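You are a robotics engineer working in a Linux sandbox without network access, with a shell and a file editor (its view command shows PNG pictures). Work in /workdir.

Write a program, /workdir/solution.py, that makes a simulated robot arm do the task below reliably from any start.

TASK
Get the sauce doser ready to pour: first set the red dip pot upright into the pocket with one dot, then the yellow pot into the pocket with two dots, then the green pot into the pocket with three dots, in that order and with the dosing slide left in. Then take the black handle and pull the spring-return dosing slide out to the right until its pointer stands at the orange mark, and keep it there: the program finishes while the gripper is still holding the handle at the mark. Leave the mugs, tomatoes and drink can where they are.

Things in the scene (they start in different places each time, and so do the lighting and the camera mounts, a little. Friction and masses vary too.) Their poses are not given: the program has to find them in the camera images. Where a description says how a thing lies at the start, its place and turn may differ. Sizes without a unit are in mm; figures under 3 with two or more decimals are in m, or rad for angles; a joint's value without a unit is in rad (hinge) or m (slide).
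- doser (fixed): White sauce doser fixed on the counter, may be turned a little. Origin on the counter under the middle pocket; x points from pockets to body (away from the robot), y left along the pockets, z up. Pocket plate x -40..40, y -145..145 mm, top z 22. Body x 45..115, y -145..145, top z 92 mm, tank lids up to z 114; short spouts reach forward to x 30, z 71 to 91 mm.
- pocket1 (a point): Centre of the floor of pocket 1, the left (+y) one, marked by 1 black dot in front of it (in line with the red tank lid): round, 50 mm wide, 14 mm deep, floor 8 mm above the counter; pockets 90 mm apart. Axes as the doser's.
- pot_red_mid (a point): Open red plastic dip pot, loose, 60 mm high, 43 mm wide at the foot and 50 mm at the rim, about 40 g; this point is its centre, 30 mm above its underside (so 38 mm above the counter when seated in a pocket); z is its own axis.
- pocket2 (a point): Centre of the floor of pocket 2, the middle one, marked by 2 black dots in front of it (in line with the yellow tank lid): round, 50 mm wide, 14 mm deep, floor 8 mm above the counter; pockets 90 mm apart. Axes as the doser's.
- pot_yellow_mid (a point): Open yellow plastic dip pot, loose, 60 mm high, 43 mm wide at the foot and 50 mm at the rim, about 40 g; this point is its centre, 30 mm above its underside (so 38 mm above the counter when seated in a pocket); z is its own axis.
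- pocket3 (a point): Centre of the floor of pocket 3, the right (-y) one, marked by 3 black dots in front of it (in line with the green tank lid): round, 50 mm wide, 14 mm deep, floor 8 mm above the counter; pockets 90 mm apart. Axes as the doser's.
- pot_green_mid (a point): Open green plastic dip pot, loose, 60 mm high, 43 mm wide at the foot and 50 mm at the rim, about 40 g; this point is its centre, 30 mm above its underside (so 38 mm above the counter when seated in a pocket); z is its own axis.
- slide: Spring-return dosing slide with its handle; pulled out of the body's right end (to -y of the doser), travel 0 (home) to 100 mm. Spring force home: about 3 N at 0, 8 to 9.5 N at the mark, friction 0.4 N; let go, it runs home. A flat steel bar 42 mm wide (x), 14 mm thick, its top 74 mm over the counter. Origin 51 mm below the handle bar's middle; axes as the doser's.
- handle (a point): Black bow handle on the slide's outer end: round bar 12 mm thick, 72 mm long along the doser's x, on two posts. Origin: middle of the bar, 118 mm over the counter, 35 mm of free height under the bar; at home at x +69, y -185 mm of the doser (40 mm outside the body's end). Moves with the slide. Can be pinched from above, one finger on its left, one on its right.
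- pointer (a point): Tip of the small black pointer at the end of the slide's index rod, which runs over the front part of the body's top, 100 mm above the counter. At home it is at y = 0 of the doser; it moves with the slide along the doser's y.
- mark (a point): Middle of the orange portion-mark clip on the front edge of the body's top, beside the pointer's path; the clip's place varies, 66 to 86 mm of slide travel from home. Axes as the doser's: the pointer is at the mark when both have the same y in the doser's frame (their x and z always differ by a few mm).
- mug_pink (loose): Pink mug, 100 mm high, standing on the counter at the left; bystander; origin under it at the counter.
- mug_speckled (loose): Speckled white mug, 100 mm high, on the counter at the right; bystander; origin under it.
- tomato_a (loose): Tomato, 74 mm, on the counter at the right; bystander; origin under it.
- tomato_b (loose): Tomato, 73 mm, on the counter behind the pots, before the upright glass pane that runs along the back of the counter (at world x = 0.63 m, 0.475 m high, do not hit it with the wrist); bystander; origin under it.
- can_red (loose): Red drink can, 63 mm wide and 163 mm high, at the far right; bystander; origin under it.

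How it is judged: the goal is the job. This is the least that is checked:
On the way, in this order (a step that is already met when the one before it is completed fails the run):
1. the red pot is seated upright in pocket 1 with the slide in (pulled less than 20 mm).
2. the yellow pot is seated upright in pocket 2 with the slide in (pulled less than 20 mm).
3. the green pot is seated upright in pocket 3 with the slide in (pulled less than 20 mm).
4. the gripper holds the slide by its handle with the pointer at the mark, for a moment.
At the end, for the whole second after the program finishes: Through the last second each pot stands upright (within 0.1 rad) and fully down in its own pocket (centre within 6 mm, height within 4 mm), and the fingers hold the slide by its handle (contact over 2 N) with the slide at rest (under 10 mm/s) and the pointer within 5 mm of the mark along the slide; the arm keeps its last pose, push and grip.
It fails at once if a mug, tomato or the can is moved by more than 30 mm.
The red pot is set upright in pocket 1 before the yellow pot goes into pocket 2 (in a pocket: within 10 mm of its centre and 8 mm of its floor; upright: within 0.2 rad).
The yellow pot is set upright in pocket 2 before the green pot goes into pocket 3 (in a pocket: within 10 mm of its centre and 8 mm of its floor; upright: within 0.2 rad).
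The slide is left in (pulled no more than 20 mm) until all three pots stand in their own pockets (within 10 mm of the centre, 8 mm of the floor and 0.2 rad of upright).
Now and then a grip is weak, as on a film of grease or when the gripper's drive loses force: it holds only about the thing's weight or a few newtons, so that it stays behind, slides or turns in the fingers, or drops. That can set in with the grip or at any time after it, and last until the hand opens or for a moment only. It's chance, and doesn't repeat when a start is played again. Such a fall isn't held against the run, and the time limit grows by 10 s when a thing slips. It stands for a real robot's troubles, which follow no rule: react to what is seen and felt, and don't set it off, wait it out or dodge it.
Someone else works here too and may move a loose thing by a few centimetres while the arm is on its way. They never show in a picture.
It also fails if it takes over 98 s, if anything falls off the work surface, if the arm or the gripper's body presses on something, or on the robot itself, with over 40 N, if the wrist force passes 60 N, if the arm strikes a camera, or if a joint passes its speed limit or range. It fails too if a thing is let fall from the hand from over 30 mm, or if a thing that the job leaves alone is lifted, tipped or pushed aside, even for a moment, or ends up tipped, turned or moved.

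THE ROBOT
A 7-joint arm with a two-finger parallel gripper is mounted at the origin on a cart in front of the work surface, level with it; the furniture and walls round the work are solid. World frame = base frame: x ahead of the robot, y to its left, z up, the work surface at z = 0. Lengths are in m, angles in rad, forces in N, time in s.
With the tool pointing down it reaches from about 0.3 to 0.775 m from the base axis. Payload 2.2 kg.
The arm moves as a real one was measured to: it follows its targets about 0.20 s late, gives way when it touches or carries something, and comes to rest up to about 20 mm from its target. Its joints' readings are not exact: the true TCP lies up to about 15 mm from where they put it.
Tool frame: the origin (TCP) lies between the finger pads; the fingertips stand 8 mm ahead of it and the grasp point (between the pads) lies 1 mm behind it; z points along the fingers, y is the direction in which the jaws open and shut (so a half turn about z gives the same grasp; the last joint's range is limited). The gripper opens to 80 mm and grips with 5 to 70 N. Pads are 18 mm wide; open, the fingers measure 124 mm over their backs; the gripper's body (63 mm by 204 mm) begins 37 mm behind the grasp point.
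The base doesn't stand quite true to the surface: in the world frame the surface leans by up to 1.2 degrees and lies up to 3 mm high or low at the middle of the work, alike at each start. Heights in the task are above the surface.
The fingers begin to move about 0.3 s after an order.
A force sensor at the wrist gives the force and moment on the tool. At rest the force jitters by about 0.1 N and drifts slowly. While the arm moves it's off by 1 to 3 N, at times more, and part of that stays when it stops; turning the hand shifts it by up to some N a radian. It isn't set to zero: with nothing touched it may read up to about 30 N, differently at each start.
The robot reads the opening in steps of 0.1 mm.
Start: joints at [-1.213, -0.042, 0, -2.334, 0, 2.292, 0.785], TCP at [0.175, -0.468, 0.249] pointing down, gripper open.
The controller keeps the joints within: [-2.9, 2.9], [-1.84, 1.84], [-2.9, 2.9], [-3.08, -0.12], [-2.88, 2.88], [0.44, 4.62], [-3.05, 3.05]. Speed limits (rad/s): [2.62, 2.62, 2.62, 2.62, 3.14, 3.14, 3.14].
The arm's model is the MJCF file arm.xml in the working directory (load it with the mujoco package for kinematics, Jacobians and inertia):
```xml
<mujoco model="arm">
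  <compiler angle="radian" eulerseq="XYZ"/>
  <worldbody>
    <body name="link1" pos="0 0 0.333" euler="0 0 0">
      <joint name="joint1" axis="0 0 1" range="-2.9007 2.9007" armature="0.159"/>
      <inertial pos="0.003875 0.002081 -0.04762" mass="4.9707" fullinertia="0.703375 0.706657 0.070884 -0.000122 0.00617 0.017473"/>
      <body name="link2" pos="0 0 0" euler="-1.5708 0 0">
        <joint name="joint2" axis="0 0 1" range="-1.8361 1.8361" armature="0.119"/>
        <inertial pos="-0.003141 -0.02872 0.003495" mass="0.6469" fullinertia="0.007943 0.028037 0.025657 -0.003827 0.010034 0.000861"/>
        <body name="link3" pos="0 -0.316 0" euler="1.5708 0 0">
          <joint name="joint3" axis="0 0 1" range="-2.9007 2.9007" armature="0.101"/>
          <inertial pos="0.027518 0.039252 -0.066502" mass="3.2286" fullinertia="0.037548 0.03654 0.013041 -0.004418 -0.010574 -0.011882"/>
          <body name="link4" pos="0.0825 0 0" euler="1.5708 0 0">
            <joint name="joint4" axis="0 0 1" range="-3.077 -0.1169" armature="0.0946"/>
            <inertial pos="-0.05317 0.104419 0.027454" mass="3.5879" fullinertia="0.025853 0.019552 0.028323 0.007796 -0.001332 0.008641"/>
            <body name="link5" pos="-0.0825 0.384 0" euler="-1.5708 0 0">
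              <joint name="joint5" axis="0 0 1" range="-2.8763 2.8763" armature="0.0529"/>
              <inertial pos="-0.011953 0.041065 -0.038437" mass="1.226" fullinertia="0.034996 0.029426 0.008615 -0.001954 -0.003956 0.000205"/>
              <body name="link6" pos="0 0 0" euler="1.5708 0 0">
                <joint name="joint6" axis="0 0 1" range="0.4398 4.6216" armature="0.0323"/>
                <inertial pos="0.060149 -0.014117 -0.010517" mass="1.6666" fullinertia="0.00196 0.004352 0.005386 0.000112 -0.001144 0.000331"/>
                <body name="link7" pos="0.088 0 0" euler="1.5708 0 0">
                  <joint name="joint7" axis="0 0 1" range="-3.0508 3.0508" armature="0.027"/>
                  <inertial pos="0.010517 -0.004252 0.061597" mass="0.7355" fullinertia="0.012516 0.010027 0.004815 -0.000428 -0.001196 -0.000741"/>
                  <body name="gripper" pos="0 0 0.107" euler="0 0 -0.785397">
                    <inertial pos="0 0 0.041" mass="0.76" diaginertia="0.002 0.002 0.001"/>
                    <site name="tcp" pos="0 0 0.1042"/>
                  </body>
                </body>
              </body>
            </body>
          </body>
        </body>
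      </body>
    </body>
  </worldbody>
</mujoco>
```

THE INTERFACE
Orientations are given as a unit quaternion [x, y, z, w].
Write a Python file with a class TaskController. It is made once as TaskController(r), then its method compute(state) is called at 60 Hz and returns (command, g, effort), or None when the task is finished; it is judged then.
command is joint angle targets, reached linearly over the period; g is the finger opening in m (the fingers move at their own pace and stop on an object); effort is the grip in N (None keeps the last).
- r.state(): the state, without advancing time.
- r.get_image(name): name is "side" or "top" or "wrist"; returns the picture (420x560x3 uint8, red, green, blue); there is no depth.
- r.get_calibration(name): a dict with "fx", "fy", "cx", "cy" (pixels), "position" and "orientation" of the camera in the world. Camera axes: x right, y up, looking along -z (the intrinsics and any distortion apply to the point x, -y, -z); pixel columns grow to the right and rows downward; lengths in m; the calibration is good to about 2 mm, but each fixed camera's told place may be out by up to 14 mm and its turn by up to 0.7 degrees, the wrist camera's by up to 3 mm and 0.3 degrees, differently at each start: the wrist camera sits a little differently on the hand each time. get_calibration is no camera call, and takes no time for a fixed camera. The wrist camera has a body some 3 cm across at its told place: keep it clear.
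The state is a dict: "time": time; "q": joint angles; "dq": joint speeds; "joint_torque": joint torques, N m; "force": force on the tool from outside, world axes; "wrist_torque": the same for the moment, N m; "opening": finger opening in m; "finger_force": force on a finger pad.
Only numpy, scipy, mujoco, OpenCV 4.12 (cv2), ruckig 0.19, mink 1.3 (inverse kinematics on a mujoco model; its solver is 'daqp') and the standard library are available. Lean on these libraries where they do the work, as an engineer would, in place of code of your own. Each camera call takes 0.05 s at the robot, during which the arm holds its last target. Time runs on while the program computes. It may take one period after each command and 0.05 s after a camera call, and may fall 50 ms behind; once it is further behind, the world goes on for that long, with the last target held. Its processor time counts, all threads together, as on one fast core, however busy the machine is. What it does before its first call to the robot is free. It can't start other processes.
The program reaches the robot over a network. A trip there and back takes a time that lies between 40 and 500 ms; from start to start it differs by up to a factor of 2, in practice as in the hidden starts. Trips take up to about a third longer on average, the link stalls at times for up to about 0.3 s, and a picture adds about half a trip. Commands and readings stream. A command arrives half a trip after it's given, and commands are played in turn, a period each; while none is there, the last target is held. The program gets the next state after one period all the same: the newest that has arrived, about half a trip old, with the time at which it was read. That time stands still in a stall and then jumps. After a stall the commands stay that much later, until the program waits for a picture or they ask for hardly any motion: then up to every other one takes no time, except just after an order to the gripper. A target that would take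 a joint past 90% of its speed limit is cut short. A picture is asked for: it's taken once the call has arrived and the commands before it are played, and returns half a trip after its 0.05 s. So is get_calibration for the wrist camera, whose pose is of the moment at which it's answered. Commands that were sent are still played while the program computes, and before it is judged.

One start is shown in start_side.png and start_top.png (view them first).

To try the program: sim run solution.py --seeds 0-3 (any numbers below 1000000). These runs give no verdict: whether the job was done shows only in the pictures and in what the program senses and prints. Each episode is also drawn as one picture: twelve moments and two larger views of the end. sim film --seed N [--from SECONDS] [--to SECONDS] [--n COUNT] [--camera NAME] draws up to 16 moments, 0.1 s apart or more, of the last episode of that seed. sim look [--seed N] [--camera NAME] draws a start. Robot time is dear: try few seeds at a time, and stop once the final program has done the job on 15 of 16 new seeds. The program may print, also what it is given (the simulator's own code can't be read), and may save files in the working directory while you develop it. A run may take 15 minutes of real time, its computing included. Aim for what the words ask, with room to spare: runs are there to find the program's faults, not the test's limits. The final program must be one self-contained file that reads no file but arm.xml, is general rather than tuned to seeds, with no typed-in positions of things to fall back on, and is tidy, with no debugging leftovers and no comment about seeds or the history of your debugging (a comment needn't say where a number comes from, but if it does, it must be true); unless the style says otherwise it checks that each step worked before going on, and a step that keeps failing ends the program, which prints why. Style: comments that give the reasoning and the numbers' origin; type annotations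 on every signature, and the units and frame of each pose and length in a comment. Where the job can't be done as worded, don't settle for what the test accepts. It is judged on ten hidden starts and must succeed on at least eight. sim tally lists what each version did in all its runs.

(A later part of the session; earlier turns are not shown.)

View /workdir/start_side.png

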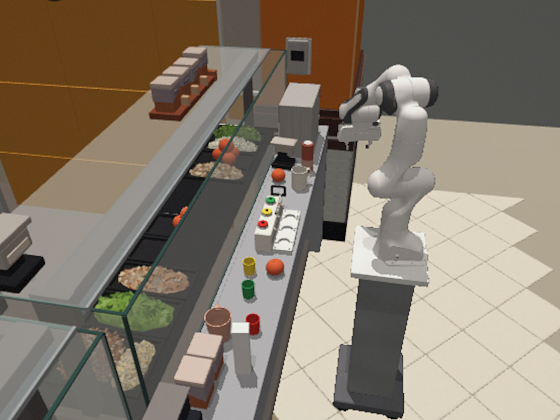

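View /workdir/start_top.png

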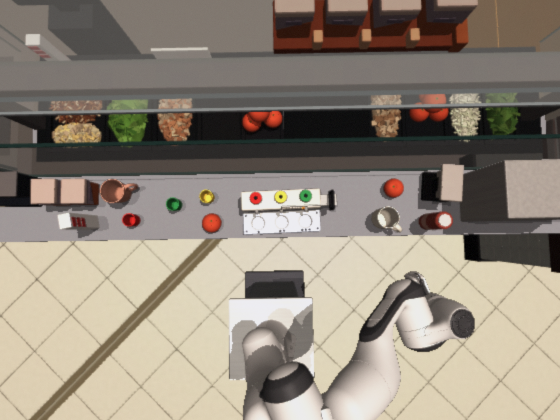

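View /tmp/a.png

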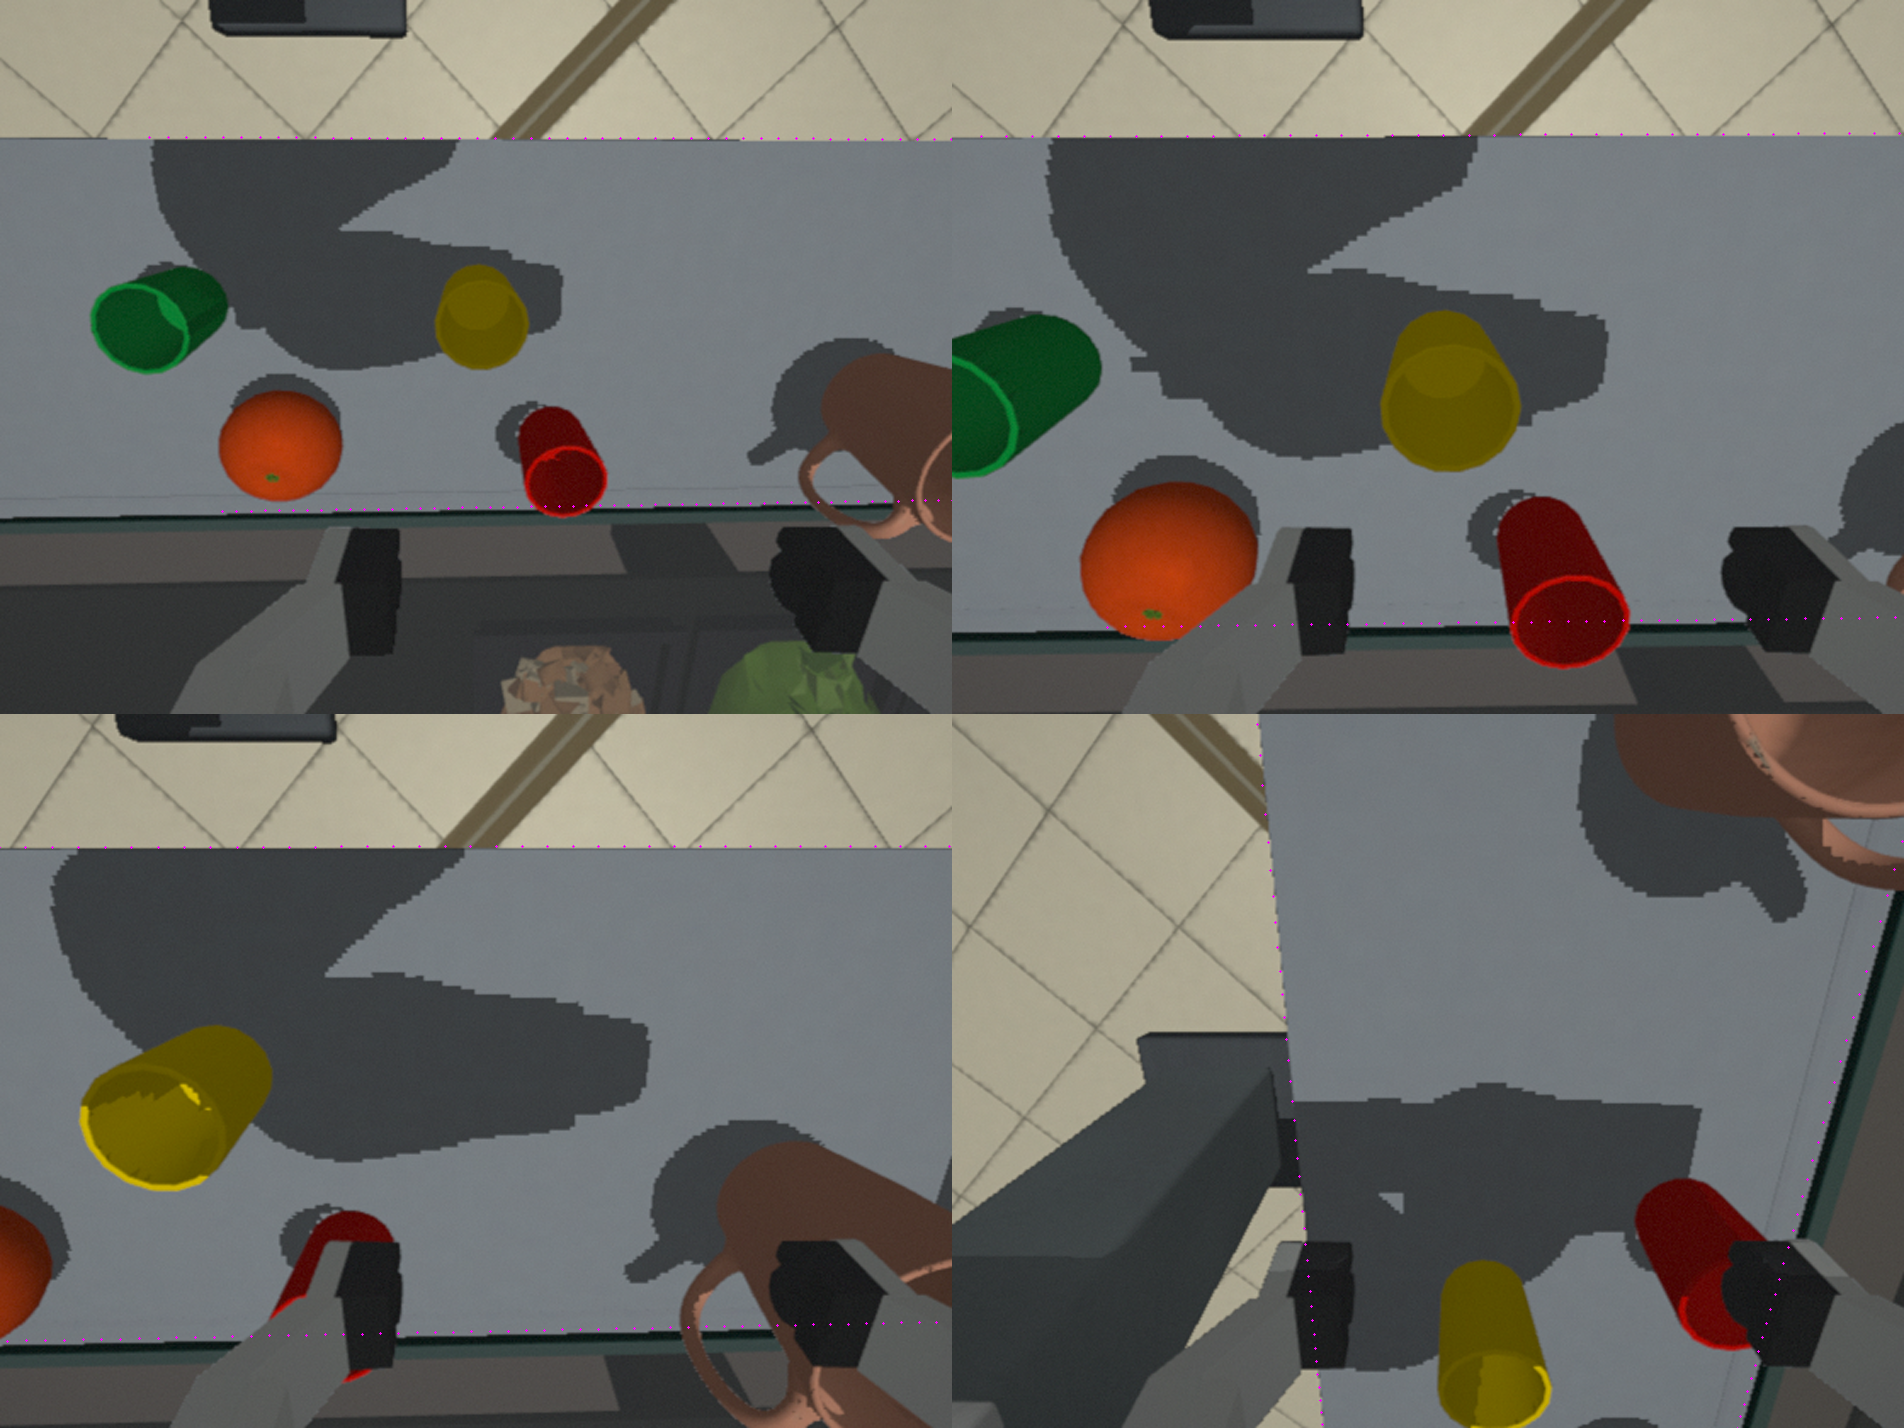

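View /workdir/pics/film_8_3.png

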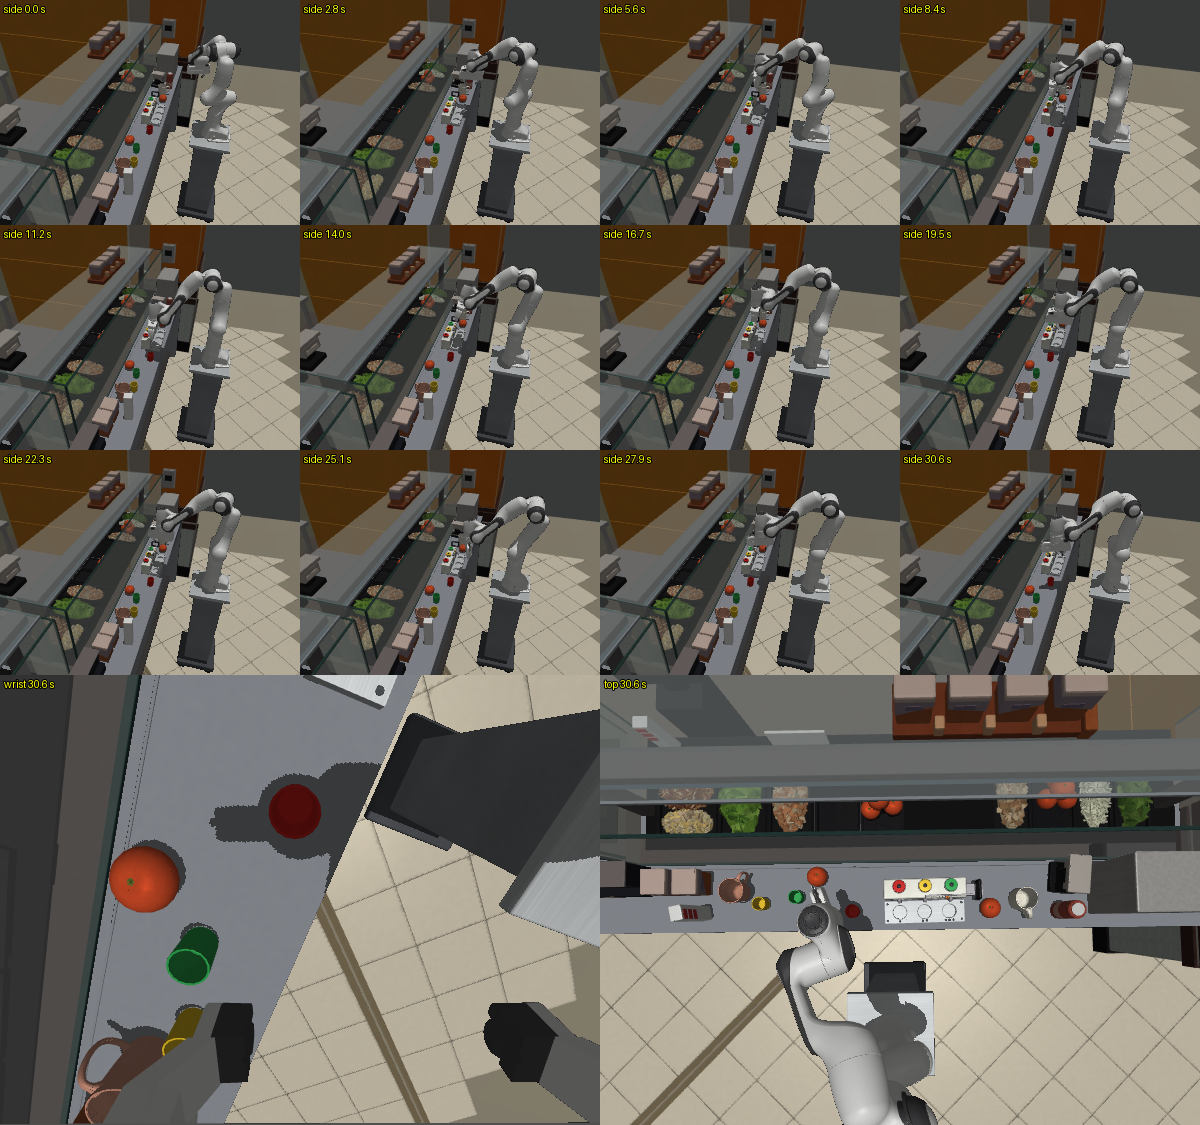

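```bash
cd /workdir; cat > dev/mug.py <<'E'
exec(open('dev/geo3.py').read().split('out=[]')[0])
# mug: fit body to outline in views 10..13, carve the handle
masks=[];cams=[]
for k in (10,12,13):
    st,im,c=ims[k]; cams.append(cc(st,c,e)); h=cv2.cvtColor(im,cv2.COLOR_RGB2HSV); masks.append(cv2.inRange(h,(5,70,30),(11,150,255)))
out=[]
def draw(im,cam,P,col):
    for v in cam.proj(P): cv2.circle(im,tuple(np.round(v*2+.5).astype(int)),1,col,-1)
a=np.linspace(0,6.28,50); ring=lambda c,r,z:np.c_[c[0]+r*np.cos(a),c[1]+r*np.sin(a),a*0+z]
g=np.stack(np.meshgrid(np.arange(.44,.63,.002),np.arange(.45,.68,.002),np.arange(0,.11,.002),indexing='ij'),-1); ok=np.ones(g.shape[:3],bool); cnt=0
for k,cam,mk in zip((10,12,13),cams,masks):
    u=np.round(cam.proj(g)).astype(int); ins=(u[...,0]>=0)&(u[...,0]<560)&(u[...,1]>=0)&(u[...,1]<420); ins&=~((u[...,1]>308)&(u[...,0]>448)&(k==12))
    mk=cv2.dilate(mk,np.ones((3,3))); ok&=~ins|(mk[u[...,1].clip(0,419),u[...,0].clip(0,559)]>0); cnt=cnt+ins
ok&=cnt>=2
H=(ok*g[...,2]).max(2); cv2.imwrite('/tmp/b.png',cv2.resize(cv2.applyColorMap((H/.11*255).astype(np.uint8),cv2.COLORMAP_JET),None,fx=6,fy=6,interpolation=0))
np.set_printoptions(linewidth=250); print((H[40:90:2,5:60:2]*1000).astype(int))
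u=np.array([[1835-952,805-714],[1738-952,735-714],[1770-952,780-714]])/1.7; print('rim',cams[2].back(u,.1)); print('rim',cams[0].back(np.array([[918,490],[930,460],[930,522],[950,440]])/1.7,.1))
P=np.r_[cams[2].back(u,.1),cams[0].back(np.array([[918,490],[930,460],[930,522],[950,440]])/1.7,.1)][:,:2]
print(least_squares(lambda x:np.linalg.norm(P-x[:2],axis=1)-x[2],[.53,.6,.04]).x)
E
PYTHONPATH=dev python dev/mug.py
```

```text
Traceback (most recent call last):
  File "/workdir/dev/mug.py", line 1, in <module>
    exec(open('dev/geo3.py').read().split('out=[]')[0])
    ~~~~^^^^^^^^^^^^^^^^^^^^^^^^^^^^^^^^^^^^^^^^^^^^^^^
  File "<string>", line 1, in <module>
  File "/workdir/dev/geo.py", line 1, in <module>
    import pickle,cv2,numpy as np
ModuleNotFoundError: No module named 'cv2'
```

```bash
cd /workdir; echo $PYTHONPATH; python dev/mug.py
```

```text
[[  0   0   0   0   0   0   0   0   0   0   0 108 106 102  96  92  88  84  74  64  64  64  60  56  52  48  44  38]
 [  0   0   0   0   0   0   0   0   0   0 108 108 108 102  98  94  90  84  74  58  58  58  58  58  54  48  44  40]
 [  0   0   0   0   0   0   0   0   0 108 108 108 108 104 100  96  90  86  74  58  54  54  54  54  54  50  46  42]
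 [  0   0   0   0   0   0   0   0   0 108 108 104 108 106 102  96  92  88  74  58  48  48  48  48  48  48  48  42]
 [  0   0   0   0   0   0   0   0   0 108 106  98 108 108 102  98  94  90  74  58  44  44  44  44  44  44  44  44]
 [  0   0   0   0   0   0   0   0 108 108 104  94 108 106 104 100  96  90  74  58  40  38  38  38  38  38  38  38]
 [  0   0   0   0   0   0   0   0 108 108  98  88 104 102 100  98  96  90  74  58  40  34  34  34  34  34  34  34]
 [  0   0   0   0   0   0   0   0 104 102  94  84  98  96  96  94  92  90  74  58  40  28  28  28  28  28  28  28]
 [  0   0   0   0   0   0   0   0 100  98  88  78  94  92  90  90  88  86  74  58  40  24  22  24  24  24  24  24]
 [  0   0   0   0   0   0   0   0   0   0  86   0  88  88  86  84  82  82  74  56  40  24  18  18  18  18  18  18]
 [  0   0   0   0   0   0   0   0   0   0   0   0  84  82  80  80  78  76  74  56  40  24  12  12  12  14  14  14]
 [  0   0   0   0   0   0   0   0   0   0   0  40  36  78  76  74  74  72  70  56  40  24   8   8   8   8   8   8]
 [  0   0   0   0   0   0 100   0 102   0   0  38  34  32  72  70  68  66  66  56  40  24   8   2   2   2   2   4]
 [  0   0   0   0   0   0  92  98  98  96  38  36  32  28  26  24  64  62  60  56  40  24   6   0   0   0   0   0]
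 [  0   0   0   0   0   0  82  90  96  96  90  34  30  26  24  22  18  58  56  54  40  24   6   0   0   0   0   0]
 [  0   0   0   0   0   0   0  86  92  92  92  32  30  24  22  18  16  12  50  50  40  24   6   0   0   0   0   0]
 [  0   0   0   0   0   0   0  74  84  90  90  86  26  24  20  16  12   8   6   4  40  24   6   0   0   0   0   0]
 [  0   0   0   0   0   0   0  60  80  80  86  86  26  18  18  14  10   6   4   2   0   0   6   0   0   0   0   0]
 [  0   0   0   0   0   0   0   0  68  74  74  84  80  14  16  12   8   4   2   0   0   0   0   0   0   0   0   0]
 [  0   0   0   0   0   0   0   0   0  70  70  70  82  74  16  10   6   2   0   0   0   0   0   0   0   0   0   0]
 [  0   0   0   0   0   0   0   0   0   0  62  64  12  76  12  10   4   0   0   0   0   0   0   0   0   0   0   0]
 [  0   0   0   0   0   0   0   0   0   0   0  60  60   0  12   8   4   0   0   0   0   0   0   0   0   0   0   0]
 [  0   0   0   0   0   0   0   0   0   0   0   0  52   0  12   6   2   0   0   0   0   0   0   0   0   0   0   0]
 [  0   0   0   0   0   0   0   0   0   0   0   0   0  24  10   6   0   0   0   0   0   0   0   0   0   0   0   0]
 [  0   0   0   0   0   0   0   0   0   0   0   0   0   0  12   4   0   0   0   0   0   0   0   0   0   0   0   0]]
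rim [[0.5325 0.5089 0.1   ]
 [0.5089 0.5221 0.1   ]
 [0.5174 0.5137 0.1   ]]
rim [[0.55   0.5065 0.1   ]
 [0.5323 0.5073 0.1   ]
 [0.5701 0.519  0.1   ]
 [0.521  0.5139 0.1   ]]
[0.5415 0.5478 0.041 ]
```

```bash
cd /workdir; cat > dev/vis_part.py <<'E'
from __future__ import annotations
from dataclasses import dataclass
import cv2, numpy as np
from scipy.optimize import least_squares
from scipy.spatial.transform import Rotation
Array=np.ndarray
GLASS_X=.63; LEFT_Y=.66
POT=np.array([[.0215,-.03],[.025,.03]]); MUG=np.array([[.04,-.05],[.042,.05]])
TOMATO=np.array([[.037*np.cos(a),.035*np.sin(a)] for a in np.radians([-60,-30,-10,10,30,50,70])])
SOLIDS={'red':POT,'yellow':POT,'green':POT,'tomato':TOMATO,'mug':MUG}
HEIGHT={'red':.03,'yellow':.03,'green':.03,'tomato':.035,'mug':.05}
COLOURS={'red':(-14,5,.4,1),'yellow':(41,68,.4,1),'green':(115,155,.35,1),'tomato':(5,19,.6,1),'mug':(9,24,.28,.58)}
DOWN=np.diag([1,-1,-1.])
@dataclass
class Camera:
    focal:Array; centre:Array; position:Array; axes:Array
    def project(s,P): X=(P-s.position)@s.axes; return X[...,:2]/np.maximum(X[...,2:],1e-3)*s.focal+s.centre
    def at_height(s,u,z):
        d=np.concatenate([(u-s.centre)/s.focal,np.ones_like(u[...,:1])],-1)@s.axes.T; return s.position+d*(z-s.position[2])/d[...,2:]
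def mask(hsv,name):
    lo,hi,s0,s1=COLOURS[name]; return ((((hsv[...,0]-lo)%360)<hi-lo)&(hsv[...,1]>s0)&(hsv[...,1]<=s1)&(hsv[...,2]>20)).astype(np.uint8)
def blobs(m):
    m=cv2.morphologyEx(cv2.morphologyEx(m,cv2.MORPH_CLOSE,np.ones((3,3))),cv2.MORPH_OPEN,np.ones((2,2)),anchor=(0,0)) if 0 else cv2.medianBlur(m,3)
    return [c[:,0].astype(float) for c in cv2.findContours(m,cv2.RETR_EXTERNAL,cv2.CHAIN_APPROX_NONE)[0] if cv2.contourArea(c)>40]
def centroid(c):
    m=cv2.moments(c.astype(np.float32)); return np.array([m['m10'],m['m01']])/m['m00']
A=np.linspace(0,2*np.pi,32,endpoint=False); N=np.linspace(0,2*np.pi,120,endpoint=False); NORMALS=np.c_[np.cos(N),np.sin(N)]
def rings(p): return np.vstack([np.c_[r*np.cos(A),r*np.sin(A),A*0+z] for r,z in p])
def dist(cam,P,pts): return (pts@NORMALS.T-(cam.project(P)@NORMALS.T).max(0)).max(1)
def fit(cam,c,name,p0):
    S=rings(SOLIDS[name]); x=p0[:2]
    for f in (2,.6): x=least_squares(lambda x:dist(cam,S+np.r_[x,HEIGHT[name]],c)+.5,x,loss='cauchy',f_scale=f,x_scale=.001).x
    p=np.r_[x,HEIGHT[name]]; return p,dist(cam,S+p,c)
def survey(im,cam):
    hsv=cv2.cvtColor(im.astype(np.float32),cv2.COLOR_RGB2HSV); C={}
    for n in COLOURS:
        C[n]=[]
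        for c in blobs(mask(hsv,n)):
            p=cam.at_height(centroid(c),HEIGHT[n]); a=cv2.contourArea(cv2.convexHull(c.astype(np.float32)))*(cam.position[2]/cam.focal[0])**2
            if .34<p[0]<.66 and abs(p[1])<.7: C[n].append((c,p,a))
    best=None
    for r in C['red']:
      for y in C['yellow']:
        for g in C['green']:
            L=cam.at_height(np.array([centroid(k[0]) for k in(r,y,g)]),.106); v=L[0]-L[2]; yaw=np.arctan2(-v[0],v[1])
            e=np.linalg.norm(L[1]-L.mean(0))+abs(np.linalg.norm(v)-.18)+max(0,abs(yaw)-.3)+sum(abs(np.sqrt(k[2])-.04) for k in (r,y,g))
            if best is None or e<best[0]: best=e,L.mean(0),yaw,(r,y,g)
    e,L,yaw,lids=best; out={'doser':np.r_[L[:2]-.0874*np.array([np.cos(yaw),np.sin(yaw)]),yaw,e]}
    for n in COLOURS:
        cand=[k for k in C[n] if not any(k is l for l in lids) and out['doser'][1]+.14<k[1][1]<.62]
        if not cand: continue
        c,p,a=max(cand,key=lambda k:k[2]); p,d=fit(cam,c,n,p); out[n]=p; out[n+'_q']=(np.abs(d+.5)<1).mean()
        if n=='mug':
            h=cam.at_height(c[d>2],.065)-p; h=h[(np.linalg.norm(h[:,:2],axis=1)<.1)&(h[:,1]<.02)]
            out['handle']=np.arctan2(*h.mean(0)[1::-1]) if len(h) else np.nan
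    return out
E
cat > dev/tops.py <<'E'
from vis_part import *
import glob,pickle
np.set_printoptions(precision=3,suppress=True,linewidth=200)
R0=Rotation.from_quat([-0.014,0.02,0.7107,-0.703]).as_matrix()@DOWN
res=[];vis=[]
for f in sorted(glob.glob('dev/tops/*.png')):
    im=cv2.imread(f)[:,:,::-1].copy(); cam=Camera(np.array([367.15]*2),np.array([278.33,205.64]),np.array([.426,-.025,1.403]),R0)
    g=im.astype(float); k=g[...,0]-g[...,2]; us=np.r_[np.arange(100,190,5),np.arange(230,450,5)]
    vs=np.array([220+np.argmax(np.clip(np.diff(cv2.blur(k,(3,1))[220:260,u]),0,12)*(k[223:262,u]>k[215:225,u].min()+8)*(k[225:264,u]>k[215:225,u].min()+8)+np.arange(39)*.02)+.5 for u in us]); P=cam.at_height(np.c_[us,vs],0)
    a,b=least_squares(lambda x:P[:,0]-x[0]*P[:,1]-x[1],[0,np.median(P[:,0])],loss='cauchy',f_scale=.003).x
    Rz=Rotation.from_euler('z',a).as_matrix(); cam.axes=Rz@cam.axes; cam.position=Rz@(cam.position-[b,0,0])+[.38,0,0]
    o=survey(im,cam); o['f']=f; res.append(o)
    q=[o.get(n+'_q',0) for n in COLOURS]
    v=cv2.resize(im[:,:,::-1],None,fx=2,fy=2,interpolation=cv2.INTER_CUBIC)
    P=[rings(SOLIDS[n][-1:] if n!='tomato' else TOMATO[2:3])[::2]+o[n] for n in COLOURS if n in o]+[np.array([[.38,y,0] for y in np.linspace(0,.6,20)])]
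    if 'mug' in o: P.append(o['mug']+np.array([[r*np.cos(o['handle']),r*np.sin(o['handle']),.02] for r in(.05,.06,.07,.08)]))
    for u in cam.project(np.vstack(P)): cv2.circle(v,tuple(np.nan_to_num(u*2+1).astype(int)),1,(255,255,0),-1)
    if min(q)<.62 or o['doser'][3]>.02 or len(res)<5: print(f,o['doser'],np.array(q),o.get('handle')); vis.append(v[330:500,150:700])
pickle.dump(res,open('dev/tops.pkl','wb')); vis=vis[:27]; vis+=[vis[0]*0]*(-len(vis)%3)
cv2.imwrite('/tmp/a.png',np.vstack([np.hstack(vis[i:i+3]) for i in range(0,len(vis),3)]))
for n in ['doser']+list(COLOURS): X=np.array([o[n] for o in res if n in o]); print(n,len(X),X.min(0),X.max(0))
print(np.degrees(np.sort([o['handle'] for o in res])))
E
python dev/tops.py
```

View /tmp/a.png

```text
dev/tops/100.png [ 0.453 -0.113 -0.089  0.016] [0.763 1.    0.615 0.5   0.   ] None
dev/tops/101.png [ 0.439 -0.126  0.014  0.017] [0.975 0.892 0.8   0.571 0.563] -0.796620278164822
dev/tops/102.png [ 0.466 -0.065 -0.038  0.013] [0.976 1.    0.789 0.479 0.505] -1.0804885002325355
dev/tops/103.png [ 0.468 -0.115  0.069  0.013] [0.927 1.    1.    0.62  0.531] -1.110397196556589
dev/tops/104.png [ 0.465 -0.082 -0.074  0.007] [1.    1.    0.977 0.68  0.524] -0.5491438373042646
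dev/tops/105.png [ 0.441 -0.099  0.003  0.015] [1.    0.921 0.897 0.653 0.52 ] -0.9511743261053905
dev/tops/107.png [ 0.443 -0.066  0.056  0.013] [1.    0.927 0.821 0.571 0.53 ] -0.7755780017297054
dev/tops/108.png [ 0.473 -0.182 -0.025  0.009] [1.    0.953 1.    0.882 0.557] -1.3259186169308956
dev/tops/109.png [ 0.457 -0.1   -0.036  0.01 ] [1.    1.    0.946 0.923 0.533] -0.5451989137790657
dev/tops/111.png [ 0.47  -0.049  0.03   0.01 ] [1.    1.    0.952 0.98  0.591] -0.56761849162527
dev/tops/112.png [ 0.454 -0.125 -0.096  0.011] [0.977 0.789 1.    0.735 0.562] -1.1312652332852042
dev/tops/113.png [ 0.472 -0.117  0.015  0.017] [0.972 0.971 0.571 0.511 0.328] -1.4327291741825394
dev/tops/114.png [ 0.467 -0.071  0.037  0.013] [1.    0.923 0.846 0.755 0.548] -1.2307636781831486
dev/tops/115.png [ 0.465 -0.143  0.07   0.011] [0.892 0.596 0.784 0.424 0.382] -0.8767169140665421
dev/tops/116.png [0.463 0.025 0.086 0.011] [0.952 0.973 0.714 0.571 0.   ] None
dev/tops/117.png [ 0.439 -0.047 -0.025  0.013] [0.975 1.    1.    0.633 0.598] -1.390214805376402
dev/tops/118.png [ 0.446 -0.08  -0.057  0.013] [1.    1.    1.    0.571 0.495] -0.906060367786933
dev/tops/119.png [ 0.448 -0.117 -0.07   0.014] [1.    0.946 0.868 0.64  0.402] -1.173427346449444
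dev/tops/120.png [ 0.467 -0.008  0.028  0.012] [0.973 0.895 0.806 0.592 0.505] -0.6163504576442141
dev/tops/121.png [ 0.436 -0.142  0.015  0.018] [0.897 0.929 1.    0.468 0.395] -1.1722849377870437
dev/tops/122.png [ 0.453 -0.057 -0.061  0.012] [0.974 0.974 0.722 0.562 0.625] -1.403861839993971
dev/tops/124.png [0.469 0.03  0.057 0.014] [1.   1.   0.9  0.52 0.63] -1.35695805030138
dev/tops/125.png [ 0.468 -0.037 -0.062  0.015] [1.    0.763 0.636 0.468 0.328] -1.235897241383709
dev/tops/126.png [ 0.43  -0.008  0.094  0.01 ] [1.    1.    0.95  0.846 0.615] -1.0569701318488485
dev/tops/127.png [ 0.472 -0.186  0.082  0.013] [1.    0.683 1.    0.583 0.581] -0.9657330265977725
dev/tops/128.png [ 0.458 -0.155 -0.02   0.008] [0.952 1.    1.    0.725 0.567] -0.925743943052711
dev/tops/129.png [ 0.467 -0.145  0.074  0.009] [1.    0.975 0.972 0.76  0.514] -0.539429918850156
dev/tops/130.png [ 0.452 -0.074 -0.022  0.01 ] [0.976 1.    1.    0.58  0.539] -1.0330948092743717
dev/tops/131.png [ 0.464 -0.178 -0.069  0.014] [1.    0.895 0.853 0.521 0.595] -1.4449682735233778
dev/tops/132.png [ 0.442 -0.024  0.075  0.01 ] [1.    1.    0.946 0.72  0.562] -0.8077856445748545
dev/tops/133.png [ 0.47  -0.104  0.012  0.016] [0.951 0.973 0.758 0.531 0.607] -1.124233268887611
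dev/tops/134.png [ 0.444 -0.127  0.057  0.008] [1.    1.    1.    0.633 0.585] -0.9968430488782879
dev/tops/135.png [ 0.449 -0.097  0.098  0.017] [0.703 0.549 0.765 0.592 0.556] -0.7176890703161592
dev/tops/136.png [ 0.449 -0.093 -0.026  0.017] [1.    0.9   0.811 0.562 0.522] -1.2246577161840904
dev/tops/137.png [ 0.453 -0.038  0.026  0.011] [1.    1.    1.    0.74  0.591] -0.9113458101430425
dev/tops/138.png [ 0.443 -0.073  0.087  0.016] [1.    0.652 0.679 0.479 0.407] -1.3373631406299342
dev/tops/139.png [ 0.454 -0.047 -0.082  0.012] [0.905 1.    0.861 0.511 0.382] -1.021614159511904
dev/tops/140.png [ 0.438 -0.054 -0.054  0.007] [1.    1.    0.921 0.694 0.519] -0.763195522598262
dev/tops/141.png [ 0.469 -0.061 -0.063  0.008] [1.    1.    0.953 0.902 0.566] -0.6912169976592417
dev/tops/142.png [ 0.466 -0.08   0.092  0.011] [1.    0.756 0.472 0.62  0.   ] None
dev/tops/143.png [ 0.454 -0.135  0.029  0.017] [0.975 1.    0.914 0.468 0.368] -0.8658650181306367
dev/tops/144.png [ 0.471 -0.111 -0.086  0.015] [0.821 1.    0.667 0.521 0.495] -0.5820272454759586
dev/tops/145.png [ 0.471 -0.128 -0.06   0.013] [0.949 1.    0.857 0.571 0.51 ] -0.6716285338586352
dev/tops/146.png [ 0.469 -0.125 -0.035  0.014] [0.974 1.    0.765 0.468 0.453] -0.7479064202658495
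dev/tops/148.png [ 0.468 -0.136  0.04   0.014] [1.    0.953 1.    0.571 0.553] -1.3786347482440477
dev/tops/149.png [ 0.474 -0.139  0.048  0.013] [0.947 0.976 0.949 0.542 0.618] -1.5647115099223061
dev/tops/150.png [ 0.482  0.061 -0.028  0.012] [0.929 0.946 0.763 0.531 0.534] -1.472293009599694
dev/tops/151.png [ 0.452 -0.103  0.037  0.012] [1.    1.    0.528 0.489 0.614] -1.3202800653558266
dev/tops/152.png [ 0.463 -0.197  0.008  0.011] [1.    1.    1.    0.82  0.567] -1.0204286866286905
dev/tops/153.png [ 0.467 -0.087  0.072  0.012] [1.    1.    0.872 0.562 0.419] -0.6631024055701793
dev/tops/154.png [ 0.44  -0.149 -0.06   0.012] [0.975 1.    0.974 0.612 0.511] -0.4693565459194669
dev/tops/155.png [ 0.481 -0.063  0.031  0.008] [0.925 0.829 1.    0.82  0.356] -0.5708075736232257
dev/tops/156.png [ 0.467 -0.077 -0.084  0.012] [1.  1.  1.  0.6 0.6] -0.7442512475929941
dev/tops/157.png [ 0.443 -0.046 -0.064  0.013] [0.976 0.875 1.    0.592 0.563] -1.3195668702702874
dev/tops/158.png [ 0.435 -0.115  0.022  0.016] [1.    0.878 0.609 0.447 0.416] -0.9552806369987432
dev/tops/159.png [ 0.476 -0.141 -0.038  0.015] [1.    0.577 1.    0.612 0.543] -0.7836993136939335
dev/tops/160.png [ 0.478 -0.104  0.028  0.013] [0.789 0.95  1.    0.565 0.52 ] -0.6647998127363908
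dev/tops/161.png [ 0.454 -0.126 -0.047  0.01 ] [1.    1.    0.971 0.76  0.42 ] -0.6994193832444107
dev/tops/162.png [ 0.457 -0.142  0.065  0.018] [0.923 1.    0.897 0.667 0.549] -0.6400296184463802
dev/tops/163.png [ 0.47  -0.049  0.065  0.01 ] [1.    0.976 0.884 0.612 0.523] -0.7549337744759347
dev/tops/165.png [ 0.467 -0.061  0.091  0.018] [0.95  0.946 0.818 0.5   0.369] -0.6795306964823028
dev/tops/167.png [ 0.476 -0.116 -0.071  0.016] [1.    0.946 0.769 0.617 0.54 ] -1.1239176033321154
dev/tops/168.png [ 0.471 -0.081  0.063  0.006] [1.    1.    1.    0.72  0.602] -1.323572264690913
dev/tops/169.png [ 0.476 -0.161  0.038  0.008] [1.    0.596 0.68  0.612 0.42 ] -1.4404831379162915
dev/tops/171.png [ 0.45  -0.102 -0.045  0.011] [1.    0.838 0.725 0.553 0.45 ] -1.021251666420649
dev/tops/172.png [ 0.447  0.026 -0.038  0.012] [0.694 0.805 0.8   0.413 0.648] -1.3898780808660367
dev/tops/173.png [ 0.48   0.051 -0.001  0.018] [0.902 0.892 0.743 0.447 0.552] -1.0705475228416999
dev/tops/174.png [ 0.459  0.015 -0.019  0.012] [1.    1.    0.907 0.542 0.596] -1.295665086470144
dev/tops/175.png [ 0.466 -0.076 -0.089  0.009] [1.    1.    1.    0.62  0.533] -1.1696830666641527
dev/tops/176.png [ 0.453 -0.196  0.073  0.015] [0.905 0.946 0.971 0.612 0.523] -0.7210350736792247
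dev/tops/177.png [ 0.455 -0.136  0.003  0.014] [0.972 1.    0.    0.276 0.567] -1.1334866821785319
dev/tops/178.png [ 0.444 -0.086  0.049  0.009] [1.    1.    0.892 0.64  0.544] -1.3748179291673015
dev/tops/179.png [ 0.445 -0.104 -0.073  0.018] [0.927 0.375 0.919 0.633 0.596] -0.8412392183837436
doser 80 [ 0.43  -0.197 -0.096  0.005] [0.482 0.061 0.098 0.018]
red 80 [0.414 0.119 0.03 ] [0.568 0.542 0.03 ]
yellow 80 [0.416 0.087 0.03 ] [0.572 0.529 0.03 ]
green 79 [0.418 0.086 0.03 ] [0.572 0.543 0.03 ]
tomato 80 [0.409 0.128 0.035] [0.58  0.419 0.035]
mug 77 [0.484 0.524 0.05 ] [0.57  0.616 0.05 ]
Traceback (most recent call last):
  File "/workdir/dev/tops.py", line 22, in <module>
    print(np.degrees(np.sort([o['handle'] for o in res])))
                              ~^^^^^^^^^^
KeyError: 'handle'
```

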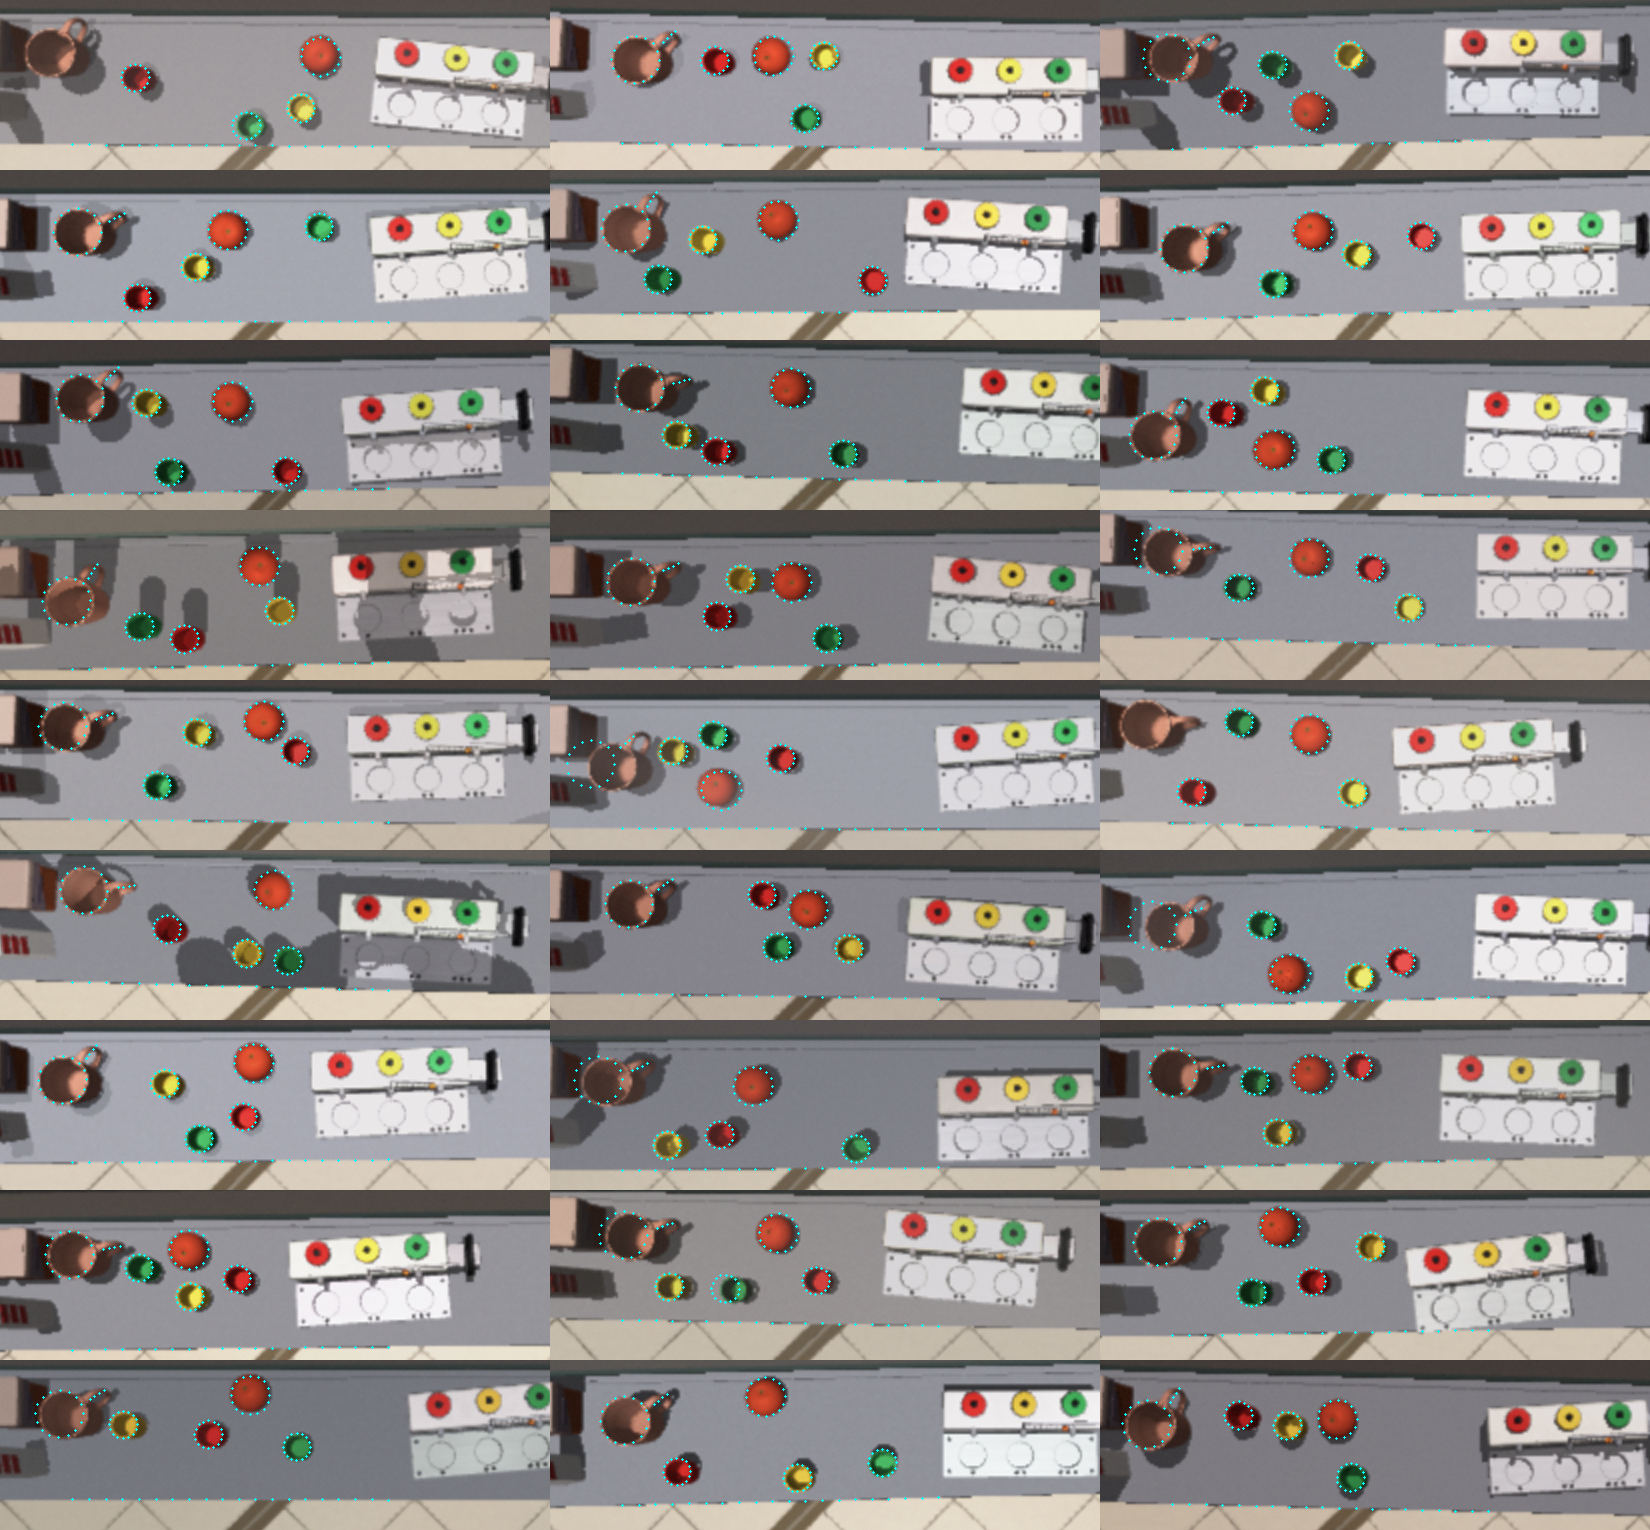

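```bash
cd /workdir; cat > dev/clear.py <<'E'
from vis_part import *
import pickle
res=pickle.load(open('dev/tops.pkl','rb'))
def hand(y,p,r): return Rotation.from_euler('ZYX',[y,p,r]).as_matrix()@DOWN
def boxes(w):
    B=[[(-.0315,-.102,-.3),(.0315,.102,-.038)],[(.06,-.044,-.3),(.1,-.004,-.065)],[(-.05,-.05,-.3),(.05,.05,-.1)]]
    for s in(1,-1):
        B+=[[(-.01,s*w/2,-.012),(.01,s*(w/2+.013),.008)],[(-.0105,s*w/2,-.038),(.0105,s*(w/2+.022),-.012)]]
    B=np.array(B); return B.mean(1),np.abs(B[:,1]-B[:,0])/2
def cloud(o,skip):
    P=[]
    for n in COLOURS:
        if n in o and n not in skip: P.append(rings(SOLIDS[n] if n!='mug' else [[.042,.05],[.042,.035],[.042,.02]])+o[n])
    if 'mug' in o: P.append(np.array([[o['mug'][0]+r*np.cos(o['handle']+a),o['mug'][1]+r*np.sin(o['handle']+a),z] for r,z in((.05,.09),(.06,.09),(.07,.087),(.078,.08),(.083,.065),(.08,.05)) for a in(-.1,.1)]))
    D=np.array([[x,y,z] for x in np.linspace(.045,.115,8) for y in(.145,.13,.115) for z in(.092,.07)]+[[.045,y,.092] for y in np.linspace(0,.14,10)]); D=np.r_[D,rings([[.022,.114]])+[.087,.09,0]]
    P.append(Rotation.from_euler('z',o['doser'][2]).apply(D)+np.r_[o['doser'][:2],0]); return np.vstack(P)
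S=np.array([[a,b,c] for a in(-1,1) for b in(-1,1) for c in(-1,1)])
def clear(p,R,P,w):
    c,h=boxes(w); d=np.abs(((P-p)@R)[:,None]-c)-h; sd=np.linalg.norm(np.maximum(d,0),axis=2)+np.minimum(d.max(2),0)
    K=(c[:,None]+S*h[:,None]).reshape(-1,3); K[:,2]=np.maximum(K[:,2],-.13); K=K@R.T+p
    return min(sd.min(),GLASS_X-K[:,0].max())
rows=[]
for o in res:
    for i,n in enumerate(('red','yellow','green')):
        if n not in o: continue
        P=cloud(o,('red','yellow','green')[:i+1]); P=P[np.linalg.norm(P[:,:2]-o[n][:2],axis=1)<.15]
        if not len(P): continue
        r=[]
        for z,T in((.05,[(0,0)]),(.055,[(0,0)]),(.052,[(p,0) for p in(0,-.2,.2,.35,-.35)]),(.052,[(0,q) for q in(0,-.1,.1,.2,-.2)]),(.052,[(p,q) for p in(0,-.2,.2,.35,-.35) for q in(0,-.1,.1,.2,-.2)])):
            r.append(max((clear(np.r_[o[n][:2],z],hand(y,p,q),P,.064),np.degrees(y),p,q) for y in np.radians(np.arange(60,255,5)) for p,q in T))
        rows.append((r[0][0],o['f'][9:12],n,o[n][:2].round(3),r))
rows.sort(key=lambda x:x[0])
for x in rows[:32]: print(x[1:4],' | '.join('%.0f y%.0f p%.2f r%.2f'%(a*1000,b,c,d) for a,b,c,d in x[4]))
E
time python dev/clear.py
```

```text
('107', 'yellow', array([0.547, 0.439])) -7 y220 p0.00 r0.00 | -7 y220 p0.00 r0.00 | 7 y215 p0.35 r0.00 | 3 y175 p0.00 r-0.20 | 11 y225 p0.35 r0.20
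('103', 'green', array([0.556, 0.127])) -4 y205 p0.00 r0.00 | 1 y200 p0.00 r0.00 | 4 y150 p0.35 r0.00 | 17 y185 p0.00 r0.20 | 17 y165 p0.20 r0.20
('165', 'green', array([0.558, 0.143])) -4 y205 p0.00 r0.00 | -0 y205 p0.00 r0.00 | -2 y205 p0.00 r0.00 | 2 y205 p0.00 r0.20 | 5 y155 p0.35 r0.20
('148', 'green', array([0.568, 0.411])) -2 y195 p0.00 r0.00 | 3 y190 p0.00 r0.00 | 9 y200 p0.35 r0.00 | 12 y180 p0.00 r-0.20 | 18 y180 p0.20 r-0.20
('151', 'red', array([0.56 , 0.141])) -1 y200 p0.00 r0.00 | 1 y200 p0.00 r0.00 | 5 y150 p0.35 r0.00 | 8 y200 p0.00 r0.20 | 9 y205 p0.20 r0.20
('179', 'red', array([0.546, 0.425])) 0 y145 p0.00 r0.00 | 2 y150 p0.00 r0.00 | 1 y225 p0.35 r0.00 | 6 y150 p0.00 r-0.20 | 6 y150 p0.00 r-0.20
('147', 'yellow', array([0.552, 0.427])) 1 y205 p0.00 r0.00 | 1 y205 p0.00 r0.00 | 13 y210 p0.35 r0.00 | 7 y195 p0.00 r-0.20 | 17 y215 p0.35 r0.20
('130', 'red', array([0.552, 0.457])) 1 y155 p0.00 r0.00 | 6 y155 p0.00 r0.00 | 6 y215 p0.35 r0.00 | 9 y160 p0.00 r-0.10 | 9 y160 p0.00 r-0.10
('156', 'yellow', array([0.53 , 0.448])) 2 y130 p0.00 r0.00 | 6 y135 p0.00 r0.00 | 11 y230 p0.35 r0.00 | 9 y130 p0.00 r-0.20 | 15 y240 p0.35 r0.20
('118', 'red', array([0.568, 0.326])) 3 y190 p0.00 r0.00 | 6 y185 p0.00 r0.00 | 9 y200 p0.35 r0.00 | 7 y190 p0.00 r0.20 | 14 y205 p0.35 r0.20
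('166', 'red', array([0.561, 0.401])) 3 y200 p0.00 r0.00 | 5 y200 p0.00 r0.00 | 19 y200 p0.35 r0.00 | 19 y180 p0.00 r-0.20 | 23 y190 p0.20 r-0.20
('109', 'red', array([0.528, 0.49 ])) 4 y130 p0.00 r0.00 | 7 y135 p0.00 r0.00 | 6 y240 p0.35 r0.00 | 9 y135 p0.00 r-0.10 | 12 y250 p0.35 r0.20
('101', 'red', array([0.536, 0.412])) 4 y220 p0.00 r0.00 | 4 y220 p0.00 r0.00 | 10 y220 p0.20 r0.00 | 10 y140 p0.00 r-0.20 | 22 y225 p0.35 r0.20
('163', 'red', array([0.523, 0.158])) 5 y125 p0.00 r0.00 | 5 y125 p0.00 r0.00 | 12 y130 p0.20 r0.00 | 14 y90 p0.00 r-0.20 | 20 y120 p0.35 r-0.20
('139', 'yellow', array([0.572, 0.199])) 6 y180 p0.00 r0.00 | 6 y180 p0.00 r0.00 | 9 y165 p0.35 r0.00 | 8 y180 p0.00 r0.20 | 20 y175 p0.20 r0.20
('172', 'green', array([0.572, 0.28 ])) 6 y180 p0.00 r0.00 | 8 y180 p0.00 r0.00 | 7 y160 p0.35 r0.00 | 7 y180 p0.00 r-0.10 | 9 y160 p0.35 r-0.10
('105', 'red', array([0.521, 0.119])) 8 y235 p0.00 r0.00 | 8 y235 p0.00 r0.00 | 18 y130 p0.35 r0.00 | 17 y90 p0.00 r-0.20 | 24 y120 p0.35 r-0.20
('129', 'red', array([0.547, 0.461])) 8 y160 p0.00 r0.00 | 10 y155 p0.00 r0.00 | 11 y210 p0.35 r0.00 | 11 y155 p0.00 r-0.10 | 16 y220 p0.35 r0.20
('124', 'green', array([0.532, 0.454])) 8 y220 p0.00 r0.00 | 9 y220 p0.00 r0.00 | 9 y225 p0.20 r0.00 | 11 y220 p0.00 r0.20 | 15 y235 p0.35 r0.20
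('134', 'red', array([0.554, 0.409])) 8 y195 p0.00 r0.00 | 8 y195 p0.00 r0.00 | 12 y205 p0.20 r0.00 | 12 y160 p0.00 r-0.10 | 15 y210 p0.35 r0.20
('123', 'yellow', array([0.555, 0.349])) 8 y160 p0.00 r0.00 | 10 y160 p0.00 r0.00 | 12 y155 p0.35 r0.00 | 9 y165 p0.00 r0.10 | 13 y160 p0.35 r0.20
('126', 'yellow', array([0.539, 0.213])) 8 y210 p0.00 r0.00 | 8 y210 p0.00 r0.00 | 8 y210 p0.00 r0.00 | 13 y210 p0.00 r0.20 | 13 y185 p-0.20 r0.20
('115', 'yellow', array([0.523, 0.484])) 8 y130 p0.00 r0.00 | 11 y135 p0.00 r0.00 | 9 y135 p0.00 r0.00 | 12 y235 p0.00 r0.20 | 17 y250 p0.35 r0.20
('149', 'yellow', array([0.537, 0.437])) 9 y145 p0.00 r0.00 | 9 y215 p0.00 r0.00 | 19 y215 p0.35 r0.00 | 19 y180 p0.00 r-0.20 | 22 y205 p0.20 r-0.20
('172', 'red', array([0.541, 0.459])) 9 y210 p0.00 r0.00 | 9 y210 p0.00 r0.00 | 12 y210 p0.20 r0.00 | 10 y215 p0.00 r0.20 | 17 y220 p0.35 r0.20
('122', 'red', array([0.56 , 0.236])) 9 y185 p0.00 r0.00 | 11 y185 p0.00 r0.00 | 12 y160 p0.20 r0.00 | 13 y165 p0.00 r-0.20 | 16 y155 p0.35 r-0.20
('143', 'red', array([0.549, 0.401])) 9 y205 p0.00 r0.00 | 11 y180 p0.00 r0.00 | 13 y205 p0.20 r0.00 | 13 y205 p0.00 r0.20 | 18 y215 p0.35 r0.20
('112', 'yellow', array([0.543, 0.359])) 9 y210 p0.00 r0.00 | 10 y205 p0.00 r0.00 | 12 y210 p0.20 r0.00 | 14 y210 p0.00 r0.20 | 19 y220 p0.35 r0.20
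('138', 'green', array([0.533, 0.504])) 10 y215 p0.00 r0.00 | 10 y215 p0.00 r0.00 | 25 y215 p0.35 r0.00 | 14 y220 p0.00 r0.20 | 26 y220 p0.35 r0.20
('155', 'green', array([0.524, 0.145])) 10 y135 p0.00 r0.00 | 10 y135 p0.00 r0.00 | 22 y135 p0.35 r0.00 | 13 y90 p0.00 r-0.20 | 26 y130 p0.35 r-0.20
('122', 'green', array([0.536, 0.423])) 10 y215 p0.00 r0.00 | 10 y215 p0.00 r0.00 | 15 y215 p0.20 r0.00 | 15 y215 p0.00 r0.20 | 23 y220 p0.35 r0.20
('116', 'green', array([0.57 , 0.461])) 10 y180 p0.00 r0.00 | 10 y180 p0.00 r0.00 | 25 y170 p0.35 r0.00 | 10 y180 p0.00 r0.20 | 37 y180 p0.35 r0.20

real	1m31.626s
user	1m32.058s
sys	0m0.116s
```

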